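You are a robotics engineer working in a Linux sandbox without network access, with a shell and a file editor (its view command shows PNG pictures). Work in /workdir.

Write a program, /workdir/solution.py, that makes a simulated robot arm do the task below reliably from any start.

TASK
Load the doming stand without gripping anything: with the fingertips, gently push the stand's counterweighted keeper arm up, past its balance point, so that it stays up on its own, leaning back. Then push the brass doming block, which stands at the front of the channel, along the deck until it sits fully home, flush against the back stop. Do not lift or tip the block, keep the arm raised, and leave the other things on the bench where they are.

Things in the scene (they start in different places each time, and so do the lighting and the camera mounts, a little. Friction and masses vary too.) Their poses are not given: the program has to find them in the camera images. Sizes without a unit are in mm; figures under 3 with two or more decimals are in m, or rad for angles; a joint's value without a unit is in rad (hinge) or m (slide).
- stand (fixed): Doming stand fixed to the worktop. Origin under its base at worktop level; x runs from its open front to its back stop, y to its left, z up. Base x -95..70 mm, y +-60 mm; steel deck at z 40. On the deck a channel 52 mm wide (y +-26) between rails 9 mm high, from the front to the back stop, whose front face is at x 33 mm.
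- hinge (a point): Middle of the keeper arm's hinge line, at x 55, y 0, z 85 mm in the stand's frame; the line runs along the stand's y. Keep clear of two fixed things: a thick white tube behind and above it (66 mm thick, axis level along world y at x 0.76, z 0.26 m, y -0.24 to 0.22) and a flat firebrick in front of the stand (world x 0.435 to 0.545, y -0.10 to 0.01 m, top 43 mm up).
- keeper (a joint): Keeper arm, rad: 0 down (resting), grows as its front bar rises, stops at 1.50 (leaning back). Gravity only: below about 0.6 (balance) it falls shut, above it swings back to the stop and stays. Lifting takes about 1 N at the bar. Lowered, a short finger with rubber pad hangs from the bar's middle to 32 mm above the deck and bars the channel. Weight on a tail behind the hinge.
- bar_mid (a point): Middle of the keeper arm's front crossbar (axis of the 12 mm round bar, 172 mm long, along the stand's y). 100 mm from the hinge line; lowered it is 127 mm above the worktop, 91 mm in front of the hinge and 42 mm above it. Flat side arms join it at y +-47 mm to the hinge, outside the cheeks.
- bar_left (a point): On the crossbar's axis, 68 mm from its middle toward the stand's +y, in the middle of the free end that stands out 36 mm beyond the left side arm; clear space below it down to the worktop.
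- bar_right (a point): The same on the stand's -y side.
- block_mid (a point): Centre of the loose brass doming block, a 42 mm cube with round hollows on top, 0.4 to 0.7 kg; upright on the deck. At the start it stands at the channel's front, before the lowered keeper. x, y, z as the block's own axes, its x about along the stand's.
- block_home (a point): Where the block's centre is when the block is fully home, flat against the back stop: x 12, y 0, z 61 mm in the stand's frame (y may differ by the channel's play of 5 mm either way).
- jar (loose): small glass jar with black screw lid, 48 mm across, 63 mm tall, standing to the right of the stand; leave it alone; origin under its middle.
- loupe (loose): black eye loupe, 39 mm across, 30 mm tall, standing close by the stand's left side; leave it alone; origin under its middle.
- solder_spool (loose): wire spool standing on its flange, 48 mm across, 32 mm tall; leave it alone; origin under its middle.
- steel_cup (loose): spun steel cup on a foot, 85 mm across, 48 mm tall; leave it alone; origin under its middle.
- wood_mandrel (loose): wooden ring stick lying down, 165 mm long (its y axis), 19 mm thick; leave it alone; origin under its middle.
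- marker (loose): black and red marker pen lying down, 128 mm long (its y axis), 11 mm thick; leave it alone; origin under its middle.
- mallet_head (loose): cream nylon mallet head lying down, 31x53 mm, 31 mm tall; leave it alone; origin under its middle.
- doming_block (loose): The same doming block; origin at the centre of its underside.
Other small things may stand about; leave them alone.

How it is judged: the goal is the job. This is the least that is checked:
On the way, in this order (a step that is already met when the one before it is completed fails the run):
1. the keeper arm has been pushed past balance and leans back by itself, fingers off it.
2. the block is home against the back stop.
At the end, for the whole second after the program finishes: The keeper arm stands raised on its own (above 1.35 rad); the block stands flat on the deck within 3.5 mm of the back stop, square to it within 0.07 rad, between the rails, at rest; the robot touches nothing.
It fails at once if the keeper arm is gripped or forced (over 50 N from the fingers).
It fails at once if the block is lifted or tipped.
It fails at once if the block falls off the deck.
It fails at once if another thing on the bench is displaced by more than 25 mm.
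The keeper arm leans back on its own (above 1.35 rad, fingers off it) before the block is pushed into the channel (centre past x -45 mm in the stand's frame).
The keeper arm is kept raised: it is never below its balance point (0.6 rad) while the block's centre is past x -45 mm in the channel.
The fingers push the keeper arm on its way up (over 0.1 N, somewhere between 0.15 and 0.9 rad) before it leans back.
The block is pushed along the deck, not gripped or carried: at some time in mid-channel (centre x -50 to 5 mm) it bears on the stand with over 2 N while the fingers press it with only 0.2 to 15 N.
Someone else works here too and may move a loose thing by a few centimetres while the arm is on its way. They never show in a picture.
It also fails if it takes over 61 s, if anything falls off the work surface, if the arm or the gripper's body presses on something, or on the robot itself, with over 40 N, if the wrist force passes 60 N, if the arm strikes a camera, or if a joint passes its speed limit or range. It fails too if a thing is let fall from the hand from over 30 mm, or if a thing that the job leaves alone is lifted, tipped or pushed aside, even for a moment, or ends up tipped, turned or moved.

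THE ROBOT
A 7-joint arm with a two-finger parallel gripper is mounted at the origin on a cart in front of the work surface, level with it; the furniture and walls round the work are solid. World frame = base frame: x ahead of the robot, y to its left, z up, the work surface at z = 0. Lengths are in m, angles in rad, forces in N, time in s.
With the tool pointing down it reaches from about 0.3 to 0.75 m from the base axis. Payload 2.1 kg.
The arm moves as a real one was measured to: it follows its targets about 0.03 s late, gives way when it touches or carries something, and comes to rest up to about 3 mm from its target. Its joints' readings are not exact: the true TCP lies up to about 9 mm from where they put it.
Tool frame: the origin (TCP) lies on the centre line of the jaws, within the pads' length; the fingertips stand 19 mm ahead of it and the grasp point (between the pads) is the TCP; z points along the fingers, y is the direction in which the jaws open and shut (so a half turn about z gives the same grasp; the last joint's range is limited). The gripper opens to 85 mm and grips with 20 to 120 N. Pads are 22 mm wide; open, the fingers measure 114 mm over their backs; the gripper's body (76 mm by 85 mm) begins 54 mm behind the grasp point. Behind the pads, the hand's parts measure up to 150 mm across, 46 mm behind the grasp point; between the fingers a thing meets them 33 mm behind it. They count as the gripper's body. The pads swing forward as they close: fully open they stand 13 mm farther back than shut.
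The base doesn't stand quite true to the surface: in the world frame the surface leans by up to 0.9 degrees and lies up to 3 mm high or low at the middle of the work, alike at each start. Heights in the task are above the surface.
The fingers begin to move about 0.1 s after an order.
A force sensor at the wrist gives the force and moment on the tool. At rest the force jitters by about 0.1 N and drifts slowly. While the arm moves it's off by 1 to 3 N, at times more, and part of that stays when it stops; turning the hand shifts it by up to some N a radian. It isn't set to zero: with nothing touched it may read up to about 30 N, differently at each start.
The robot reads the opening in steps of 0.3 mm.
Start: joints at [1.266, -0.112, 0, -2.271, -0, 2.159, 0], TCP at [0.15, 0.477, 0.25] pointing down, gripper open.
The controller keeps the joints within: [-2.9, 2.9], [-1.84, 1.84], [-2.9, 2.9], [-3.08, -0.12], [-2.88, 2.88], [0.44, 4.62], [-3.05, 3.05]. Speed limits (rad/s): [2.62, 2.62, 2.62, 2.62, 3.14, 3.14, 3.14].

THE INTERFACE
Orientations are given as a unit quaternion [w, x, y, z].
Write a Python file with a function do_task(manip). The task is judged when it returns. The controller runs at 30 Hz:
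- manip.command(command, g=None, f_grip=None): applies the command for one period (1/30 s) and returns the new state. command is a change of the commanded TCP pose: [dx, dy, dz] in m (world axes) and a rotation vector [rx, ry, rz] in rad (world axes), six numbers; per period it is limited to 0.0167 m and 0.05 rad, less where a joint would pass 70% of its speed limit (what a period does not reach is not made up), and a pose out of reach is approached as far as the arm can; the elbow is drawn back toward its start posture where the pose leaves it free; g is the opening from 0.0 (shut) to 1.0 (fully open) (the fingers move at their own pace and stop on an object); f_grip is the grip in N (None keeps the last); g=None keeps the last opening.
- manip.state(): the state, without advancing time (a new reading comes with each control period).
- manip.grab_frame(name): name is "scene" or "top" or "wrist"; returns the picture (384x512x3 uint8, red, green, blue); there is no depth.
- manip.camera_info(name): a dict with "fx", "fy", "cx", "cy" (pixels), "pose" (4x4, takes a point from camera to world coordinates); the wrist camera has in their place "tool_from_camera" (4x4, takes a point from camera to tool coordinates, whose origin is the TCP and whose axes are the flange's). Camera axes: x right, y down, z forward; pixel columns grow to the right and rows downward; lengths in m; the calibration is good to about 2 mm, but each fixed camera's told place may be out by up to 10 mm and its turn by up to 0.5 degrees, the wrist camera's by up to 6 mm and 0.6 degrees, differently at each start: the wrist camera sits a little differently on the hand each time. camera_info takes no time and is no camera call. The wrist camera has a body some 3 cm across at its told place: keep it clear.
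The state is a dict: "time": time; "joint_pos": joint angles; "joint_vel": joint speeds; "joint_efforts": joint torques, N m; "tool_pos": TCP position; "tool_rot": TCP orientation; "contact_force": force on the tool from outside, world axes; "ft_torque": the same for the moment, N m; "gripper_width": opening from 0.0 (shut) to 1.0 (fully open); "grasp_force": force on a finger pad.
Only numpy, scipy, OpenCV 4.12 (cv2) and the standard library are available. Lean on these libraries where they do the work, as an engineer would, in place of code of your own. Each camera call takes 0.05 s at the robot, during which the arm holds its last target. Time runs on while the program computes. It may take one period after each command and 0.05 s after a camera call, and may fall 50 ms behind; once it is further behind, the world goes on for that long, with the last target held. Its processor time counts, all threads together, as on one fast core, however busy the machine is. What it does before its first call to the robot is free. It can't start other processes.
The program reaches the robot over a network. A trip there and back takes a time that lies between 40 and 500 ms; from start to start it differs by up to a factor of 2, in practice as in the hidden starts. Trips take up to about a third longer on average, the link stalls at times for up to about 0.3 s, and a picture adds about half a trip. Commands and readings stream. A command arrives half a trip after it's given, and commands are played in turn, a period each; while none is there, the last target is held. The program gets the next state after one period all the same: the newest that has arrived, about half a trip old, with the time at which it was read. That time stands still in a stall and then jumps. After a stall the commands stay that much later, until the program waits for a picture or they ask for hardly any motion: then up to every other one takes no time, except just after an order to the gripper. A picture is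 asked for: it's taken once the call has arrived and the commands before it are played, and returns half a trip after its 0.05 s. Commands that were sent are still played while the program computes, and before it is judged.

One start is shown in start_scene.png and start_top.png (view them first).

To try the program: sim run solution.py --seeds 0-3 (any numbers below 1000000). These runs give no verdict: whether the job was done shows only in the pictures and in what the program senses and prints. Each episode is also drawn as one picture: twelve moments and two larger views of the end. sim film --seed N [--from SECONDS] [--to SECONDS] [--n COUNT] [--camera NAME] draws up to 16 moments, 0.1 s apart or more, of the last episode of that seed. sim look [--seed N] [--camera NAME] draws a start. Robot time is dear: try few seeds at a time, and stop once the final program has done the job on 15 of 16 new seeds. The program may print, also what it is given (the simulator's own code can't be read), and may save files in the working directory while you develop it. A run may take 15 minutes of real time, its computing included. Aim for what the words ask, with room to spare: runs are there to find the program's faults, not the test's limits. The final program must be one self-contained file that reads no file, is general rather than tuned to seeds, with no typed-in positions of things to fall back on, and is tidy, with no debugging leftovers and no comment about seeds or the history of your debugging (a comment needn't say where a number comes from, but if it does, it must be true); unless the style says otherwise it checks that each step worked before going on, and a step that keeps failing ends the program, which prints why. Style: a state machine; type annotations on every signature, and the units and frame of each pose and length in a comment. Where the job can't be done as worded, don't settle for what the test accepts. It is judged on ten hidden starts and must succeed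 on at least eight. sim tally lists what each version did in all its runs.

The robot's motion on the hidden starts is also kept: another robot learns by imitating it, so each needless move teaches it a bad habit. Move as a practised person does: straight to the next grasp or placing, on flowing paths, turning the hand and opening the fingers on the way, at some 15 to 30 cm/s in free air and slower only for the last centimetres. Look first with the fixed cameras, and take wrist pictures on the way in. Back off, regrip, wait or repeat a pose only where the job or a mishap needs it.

View /workdir/start_scene.png

View /workdir/start_top.png

```bash
cd /workdir; ls -la; sim --help; sim run --help; sim look --help; sim film --help; nproc; python3 -V; pip list 2>/dev/null
```

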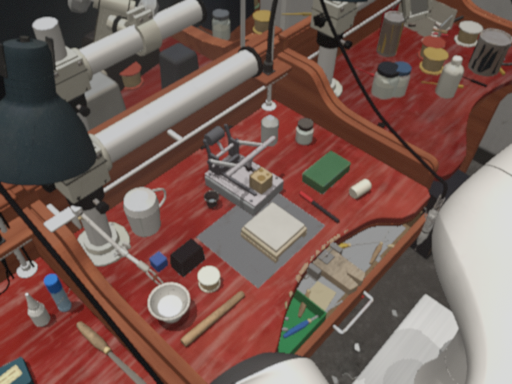

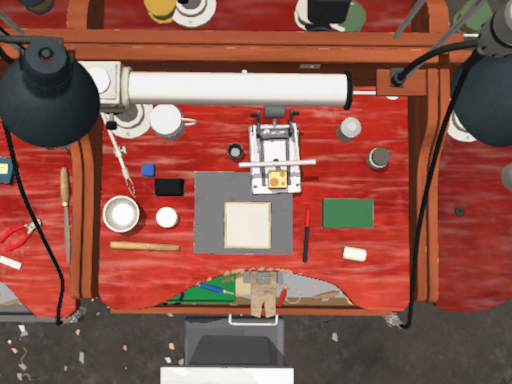

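```text
total 576
drwxr-xr-x  3 agent agent   4096 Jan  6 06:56 .
drwxr-xr-x 23 root  root    4096 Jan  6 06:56 ..
drwxr-xr-x  2 agent agent   4096 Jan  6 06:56 pics
-rw-r--r--  1 agent agent 296249 Jan  1  1970 start_scene.png
-rw-r--r--  1 agent agent 276242 Jan  1  1970 start_top.png
usage: sim [-h] {run,look,film,tally} ...

positional arguments:
  {run,look,film,tally}

options:
  -h, --help            show this help message and exit
usage: sim run [-h] [--seeds SEEDS] [--film] program

positional arguments:
  program

options:
  -h, --help     show this help message and exit
  --seeds SEEDS
  --film
usage: sim look [-h] [--seed SEED] [--camera CAMERA]

options:
  -h, --help       show this help message and exit
  --seed SEED
  --camera CAMERA
usage: sim film [-h] [--seed SEED] [--from START] [--to STOP] [--n N]
                [--camera CAMERA]

options:
  -h, --help       show this help message and exit
  --seed SEED
  --from START
  --to STOP
  --n N
  --camera CAMERA
4
Python 3.13.15
```

```bash
cd /workdir; cat > probe0.py <<'E'
import numpy as np, cv2, pickle, time
def do_task(m):
    s=m.state(); print(s)
    d={'s':s}
    for n in ('scene','top','wrist'):
        d[n]=m.grab_frame(n); d[n+'_i']=m.camera_info(n); print(n,d[n+'_i'], m.state()['time'])
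    pickle.dump(d,open('p0_%d.pkl'%int(time.time()*1000),'wb'))
E
sim run probe0.py --seeds 0-5; ls . pics; python3 -c "import cv2,scipy,numpy;print(cv2.__version__,scipy.__version__,numpy.__version__)"; python3 -c "import matplotlib"
```

```bash
cd /workdir; python3 -c "
import cv2,numpy as np
a=cv2.imread('start_scene.png')[110:230,185:305];b=cv2.imread('start_top.png')[95:215,215:335]
cv2.imwrite('z.png',np.hstack([cv2.resize(x,None,fx=6,fy=6,interpolation=cv2.INTER_CUBIC) for x in (a,b)]))"
```

View /workdir/z.png

```text
seed 0: ran (1.77 s)
  peaks (forces smoothed over 0.04 s; joint_speed as a share of its limit): {'wrist_N': 0.03, 'joint_speed': 0.0}
  printed:
    {'time': 0.0, 'joint_pos': array([ 1.26598345e+00, -1.12623281e-01,  3.16665442e-05, -2.27308089e+00,
           -2.83848905e-05,  2.15850993e+00,  3.11759925e-05]), 'joint_vel': array([-7.39744598e-04, -4.64982996e-04, -5.24296703e-04,  4.20009278e-04,
            6.28045005e-04,  7.36679529e-04, -1.26680822e-05]), 'joint_efforts': array([  0.29825824, -27.20726439,   0.22920561,  23.71872635,
             0.66736911,   2.72253493,  -0.06800126]), 'tool_pos': array([0.14974242, 0.47598597, 0.24973254]), 'tool_rot': array([ 5.87059886e-04,  8.06256206e-01,  5.91565704e-01, -7.77115934e-04]), 'contact_force': array([  7.09682504,  13.72292365, -22.99117988]), 'ft_torque': array([ 0.34948839, -0.43473958, -0.15436468]), 'grasp_force': 0.0, 'gripper_width': 0.9993442622950818}
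    scene {'fx': 497.45097904075567, 'fy': 497.45097904075567, 'cx': 250.57886215607303, 'cy': 191.85324036702093, 'pose': array([[-0.76587115, -0.46071628,  0.44853303,  0.0396969 ],
           [-0.64251986,  0.5751408 , -0.50634107,  0.50879094],
           [-0.02469007, -0.6759834 , -0.73650311,  0.92051483],
           [ 0.        ,  0.        ,  0.        ,  1.        ]])} 0.1083
    top {'fx': 588.4281530987158, 'fy': 588.4281530987158, 'cx': 251.08146766297725, 'cy': 191.90081497018417, 'pose': array([[-1.92895666e-04, -9.96688260e-01,  8.13171222e-02,
             4.72320643e-01],
           [-9.99989535e-01, -1.79426971e-04, -4.57131773e-03,
            -1.99860576e-02],
           [ 4.57076920e-03, -8.13171531e-02, -9.96677796e-01,
             1.41194358e+00],
           [ 0.00000000e+00,  0.00000000e+00,  0.00000000e+00,
             1.00000000e+00]])} 0.2583
    wrist {'fx': 382.61871905903, 'fy': 382.61871905903, 'cx': 258.16465420861016, 'cy': 195.9258667849984, 'tool_from_camera': array([[-2.06654577e-04,  9.61607403e-01,  2.74428787e-01,
            -7.06727222e-02],
           [-9.99999977e-01, -1.83080789e-04, -1.11514288e-04,
            -2.46261410e-03],
           [-5.69903259e-05, -2.74428804e-01,  9.61607419e-01,
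            -1.23485892e-01],
           [ 0.00000000e+00,  0.00000000e+00,  0.00000000e+00,
             1.00000000e+00]])} 0.4333
seed 1: ran (1.74 s)
  peaks (forces smoothed over 0.04 s; joint_speed as a share of its limit): {'wrist_N': 0.03, 'joint_speed': 0.0}
  printed:
    {'time': 0.0, 'joint_pos': array([ 1.26600352e+00, -1.12604888e-01,  3.67821568e-06, -2.27310087e+00,
           -2.27155788e-05,  2.15856302e+00, -8.49231204e-06]), 'joint_vel': array([-0.00063545, -0.00020012,  0.00083641,  0.001037  ,  0.00071757,
            0.00019532,  0.00019166]), 'joint_efforts': array([  0.29934556, -27.19917372,   0.23309509,  23.7283574 ,
             0.67457618,   2.72564231,  -0.06812794]), 'tool_pos': array([0.14974621, 0.47598922, 0.24971897]), 'tool_rot': array([ 5.79519958e-04,  8.06247698e-01,  5.91577311e-01, -7.73522969e-04]), 'contact_force': array([  2.06645329, -13.02340982,  -5.92699332]), 'ft_torque': array([-0.14562184,  0.03207838, -0.14501507]), 'grasp_force': 0.0, 'gripper_width': 0.9993442622950818}
    scene {'fx': 497.45097904075567, 'fy': 497.45097904075567, 'cx': 250.57886215607303, 'cy': 191.85324036702093, 'pose': array([[-0.72870341, -0.49634789,  0.47183696,  0.05761042],
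           [-0.68472835,  0.53990602, -0.48953915,  0.52834052],
           [-0.01176589, -0.67980899, -0.73329483,  0.91948335],
           [ 0.        ,  0.        ,  0.        ,  1.        ]])} 0.1083
    top {'fx': 588.4281530987158, 'fy': 588.4281530987158, 'cx': 251.08146766297725, 'cy': 191.90081497018417, 'pose': array([[-0.01920483, -0.99818226,  0.05712577,  0.46723338],
           [-0.9997968 ,  0.01882302, -0.00721439, -0.02919219],
           [ 0.006126  , -0.05725272, -0.99834092,  1.40425848],
           [ 0.        ,  0.        ,  0.        ,  1.        ]])} 0.275
    wrist {'fx': 382.61871905903, 'fy': 382.61871905903, 'cx': 258.16465420861016, 'cy': 195.9258667849984, 'tool_from_camera': array([[-2.06654577e-04,  9.61607403e-01,  2.74428787e-01,
            -7.06727493e-02],
           [-9.99999977e-01, -1.83080789e-04, -1.11514288e-04,
            -2.46206622e-03],
           [-5.69903259e-05, -2.74428804e-01,  9.61607419e-01,
            -1.23484834e-01],
           [ 0.00000000e+00,  0.00000000e+00,  0.00000000e+00,
             1.00000000e+00]])} 0.4
seed 2: ran (1.77 s)
  peaks (forces smoothed over 0.04 s; joint_speed as a share of its limit): {'wrist_N': 0.03, 'joint_speed': 0.0}
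  printed:
    {'time': 0.0, 'joint_pos': array([ 1.26603054e+00, -1.12604202e-01,  1.65859342e-05, -2.27308276e+00,
           -4.45504226e-05,  2.15857912e+00,  4.88263070e-06]), 'joint_vel': array([ 4.18049144e-04,  8.44430388e-05,  4.93775398e-04, -9.99382447e-05,
            6.29528092e-04, -1.68591182e-04, -2.88016605e-05]), 'joint_efforts': array([  0.29811229, -27.20660004,   0.22100294,  23.7186381 ,
             0.66958564,   2.72308403,  -0.07675261]), 'tool_pos': array([0.14973433, 0.47600502, 0.24972823]), 'tool_rot': array([ 5.77530678e-04,  8.06236297e-01,  5.91592876e-01, -7.54195003e-04]), 'contact_force': array([ -0.52987077,  -5.01128239, -19.71469338]), 'ft_torque': array([ 0.15685409,  0.28194021, -0.0777774 ]), 'grasp_force': 0.0, 'gripper_width': 0.9993442622950818}
    scene {'fx': 497.45097904075567, 'fy': 497.45097904075567, 'cx': 250.57886215607303, 'cy': 191.85324036702093, 'pose': array([[-0.7377337 , -0.49364548,  0.46050312,  0.03370015],
           [-0.675048  ,  0.54718939, -0.49486762,  0.51172912],
           [-0.00769326, -0.67594223, -0.73691445,  0.92506631],
           [ 0.        ,  0.        ,  0.        ,  1.        ]])} 0.2083
    top {'fx': 588.4281530987158, 'fy': 588.4281530987158, 'cx': 251.08146766297725, 'cy': 191.90081497018417, 'pose': array([[-2.99797169e-02, -9.96287152e-01,  8.07039455e-02,
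             4.56649021e-01],
           [-9.99546017e-01,  3.01237232e-02,  5.67157078e-04,
            -3.85191214e-02],
           [-2.99615463e-03, -8.06503041e-02, -9.96737955e-01,
             1.43751424e+00],
           [ 0.00000000e+00,  0.00000000e+00,  0.00000000e+00,
             1.00000000e+00]])} 0.3417
    wrist {'fx': 382.61871905903, 'fy': 382.61871905903, 'cx': 258.16465420861016, 'cy': 195.9258667849984, 'tool_from_camera': array([[-2.06654577e-04,  9.61607403e-01,  2.74428787e-01,
            -7.06742731e-02],
           [-9.99999977e-01, -1.83080789e-04, -1.11514288e-04,
            -2.45516650e-03],
           [-5.69903259e-05, -2.74428804e-01,  9.61607419e-01,
            -1.23480605e-01],
           [ 0.00000000e+00,  0.00000000e+00,  0.00000000e+00,
             1.00000000e+00]])} 0.45
seed 3: ran (1.72 s)
  peaks (forces smoothed over 0.04 s; joint_speed as a share of its limit): {'wrist_N': 0.03, 'joint_speed': 0.0}
  printed:
    {'time': 0.0, 'joint_pos': array([ 1.26601107e+00, -1.12607813e-01, -3.45909608e-06, -2.27308505e+00,
            4.29547934e-06,  2.15855244e+00,  1.12110308e-05]), 'joint_vel': array([ 4.57669311e-05,  2.25202171e-04, -7.43803213e-05,  6.61179056e-05,
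            2.83995250e-04, -7.79994834e-04, -1.21808839e-04]), 'joint_efforts': array([  0.30632643, -27.20314504,   0.22522699,  23.71124927,
             0.66937529,   2.72778006,  -0.06643938]), 'tool_pos': array([0.14974276, 0.4759944 , 0.24972666]), 'tool_rot': array([ 5.67731033e-04,  8.06257831e-01,  5.91563508e-01, -7.77103675e-04]), 'contact_force': array([ 6.45934211, -0.05219888,  0.55199476]), 'ft_torque': array([-9.75869515e-05, -8.98618887e-02, -5.34420405e-02]), 'grasp_force': 0.0, 'gripper_width': 0.9993442622950818}
    scene {'fx': 497.45097904075567, 'fy': 497.45097904075567, 'cx': 250.57886215607303, 'cy': 191.85324036702093, 'pose': array([[-0.72094352, -0.51410711,  0.46468734,  0.04450463],
           [-0.69291397,  0.52460102, -0.49463522,  0.52432387],
           [ 0.01052003, -0.67859241, -0.7344397 ,  0.9296961 ],
           [ 0.        ,  0.        ,  0.        ,  1.        ]])} 0.1083
    top {'fx': 588.4281530987158, 'fy': 588.4281530987158, 'cx': 251.08146766297725, 'cy': 191.90081497018417, 'pose': array([[-0.01236187, -0.99782134,  0.0648055 ,  0.4714976 ],
           [-0.99992114,  0.01219241, -0.0030098 , -0.03871564],
           [ 0.00221311, -0.06483759, -0.99789338,  1.43174939],
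           [ 0.        ,  0.        ,  0.        ,  1.        ]])} 0.25
    wrist {'fx': 382.61871905903, 'fy': 382.61871905903, 'cx': 258.16465420861016, 'cy': 195.9258667849984, 'tool_from_camera': array([[-2.06654577e-04,  9.61607403e-01,  2.74428787e-01,
            -7.06734699e-02],
           [-9.99999977e-01, -1.83080789e-04, -1.11514288e-04,
            -2.46007170e-03],
           [-5.69903259e-05, -2.74428804e-01,  9.61607419e-01,
            -1.23485616e-01],
           [ 0.00000000e+00,  0.00000000e+00,  0.00000000e+00,
             1.00000000e+00]])} 0.3917
seed 4: ran (1.75 s)
  peaks (forces smoothed over 0.04 s; joint_speed as a share of its limit): {'wrist_N': 0.03, 'joint_speed': 0.0}
  printed:
    {'time': 0.0, 'joint_pos': array([ 1.26600825e+00, -1.12604044e-01,  1.09187252e-05, -2.27306895e+00,
           -1.85291456e-05,  2.15855107e+00, -3.23403396e-05]), 'joint_vel': array([-0.00023275, -0.00048632, -0.00026106,  0.00058821,  0.00055753,
           -0.00048891, -0.00012366]), 'joint_efforts': array([  0.30101577, -27.21314786,   0.2222704 ,  23.72012184,
             0.66569474,   2.73373524,  -0.07871257]), 'tool_pos': array([0.14974286, 0.47600052, 0.24973195]), 'tool_rot': array([ 5.72781872e-04,  8.06237812e-01,  5.91590799e-01, -7.66604018e-04]), 'contact_force': array([-16.04610479,  -1.31820594,  -4.86741951]), 'ft_torque': array([ 0.02745253,  0.49515491, -0.16911562]), 'grasp_force': 0.0, 'gripper_width': 0.9993442622950818}
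    scene {'fx': 497.45097904075567, 'fy': 497.45097904075567, 'cx': 250.57886215607303, 'cy': 191.85324036702093, 'pose': array([[-0.74013277, -0.49699794,  0.45298623,  0.0504029 ],
           [-0.6724591 ,  0.54551004, -0.50021751,  0.53397061],
           [ 0.00149854, -0.67484209, -0.73796064,  0.94462163],
           [ 0.        ,  0.        ,  0.        ,  1.        ]])} 0.125
    top {'fx': 588.4281530987158, 'fy': 588.4281530987158, 'cx': 251.08146766297725, 'cy': 191.90081497018417, 'pose': array([[-0.03560886, -0.99587441,  0.0834636 ,  0.47029964],
           [-0.99932954,  0.03477167, -0.01146338, -0.03158324],
           [ 0.00851391, -0.08381583, -0.99644489,  1.39914898],
           [ 0.        ,  0.        ,  0.        ,  1.        ]])} 0.275
    wrist {'fx': 382.61871905903, 'fy': 382.61871905903, 'cx': 258.16465420861016, 'cy': 195.9258667849984, 'tool_from_camera': array([[-2.06654577e-04,  9.61607403e-01,  2.74428787e-01,
            -7.06720932e-02],
           [-9.99999977e-01, -1.83080789e-04, -1.11514288e-04,
            -2.46430020e-03],
           [-5.69903259e-05, -2.74428804e-01,  9.61607419e-01,
            -1.23485122e-01],
           [ 0.00000000e+00,  0.00000000e+00,  0.00000000e+00,
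             1.00000000e+00]])} 0.425
seed 5: ran (1.82 s)
  peaks (forces smoothed over 0.04 s; joint_speed as a share of its limit): {'wrist_N': 0.03, 'joint_speed': 0.0}
  printed:
    {'time': 0.0, 'joint_pos': array([ 1.26601258e+00, -1.12625324e-01,  5.70029105e-06, -2.27311565e+00,
           -1.47166754e-05,  2.15852586e+00, -3.84188626e-05]), 'joint_vel': array([-0.00037636, -0.00080181,  0.00028325,  0.00040889,  0.00059837,
           -0.00124556, -0.00053716]), 'joint_efforts': array([  0.30439037, -27.21511295,   0.22968563,  23.70752518,
             0.66423476,   2.72107472,  -0.06469958]), 'tool_pos': array([0.14973546, 0.47597789, 0.24971923]), 'tool_rot': array([ 5.86241312e-04,  8.06236874e-01,  5.91592038e-01, -7.88129580e-04]), 'contact_force': array([  3.17470735, -16.15343812,  -3.14603367]), 'ft_torque': array([-0.94737286, -0.3136405 ,  0.67577555]), 'grasp_force': 0.0, 'gripper_width': 0.9993442622950818}
    scene {'fx': 497.45097904075567, 'fy': 497.45097904075567, 'cx': 250.57886215607303, 'cy': 191.85324036702093, 'pose': array([[-0.7313776 , -0.48026632,  0.48418083,  0.0485128 ],
           [-0.68187127,  0.527229  , -0.50703172,  0.53897791],
           [-0.01176391, -0.70098063, -0.71308328,  0.92011346],
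           [ 0.        ,  0.        ,  0.        ,  1.        ]])} 0.0917
    top {'fx': 588.4281530987158, 'fy': 588.4281530987158, 'cx': 251.08146766297725, 'cy': 191.90081497018417, 'pose': array([[-0.02259435, -0.99565317,  0.09035628,  0.44563705],
           [-0.99973019,  0.02201429, -0.00741125, -0.03202036],
           [ 0.0053899 , -0.09049936, -0.99588193,  1.43006715],
           [ 0.        ,  0.        ,  0.        ,  1.        ]])} 0.3667
    wrist {'fx': 382.61871905903, 'fy': 382.61871905903, 'cx': 258.16465420861016, 'cy': 195.9258667849984, 'tool_from_camera': array([[-2.06654577e-04,  9.61607403e-01,  2.74428787e-01,
            -7.06743699e-02],
           [-9.99999977e-01, -1.83080789e-04, -1.11514288e-04,
            -2.45526544e-03],
           [-5.69903259e-05, -2.74428804e-01,  9.61607419e-01,
            -1.23481511e-01],
           [ 0.00000000e+00,  0.00000000e+00,  0.00000000e+00,
             1.00000000e+00]])} 0.4917
6 run
.:
p0_1799218663389.pkl
p0_1799218663405.pkl
p0_1799218663718.pkl
p0_1799218663771.pkl
p0_1799218679506.pkl
p0_1799218681276.pkl
pics
probe0.py
start_scene.png
start_top.png

pics:
4.12.0 1.16.1 2.3.5
Traceback (most recent call last):
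  File "<string>", line 1, in <module>
    import matplotlib
ModuleNotFoundError: No module named 'matplotlib'
```

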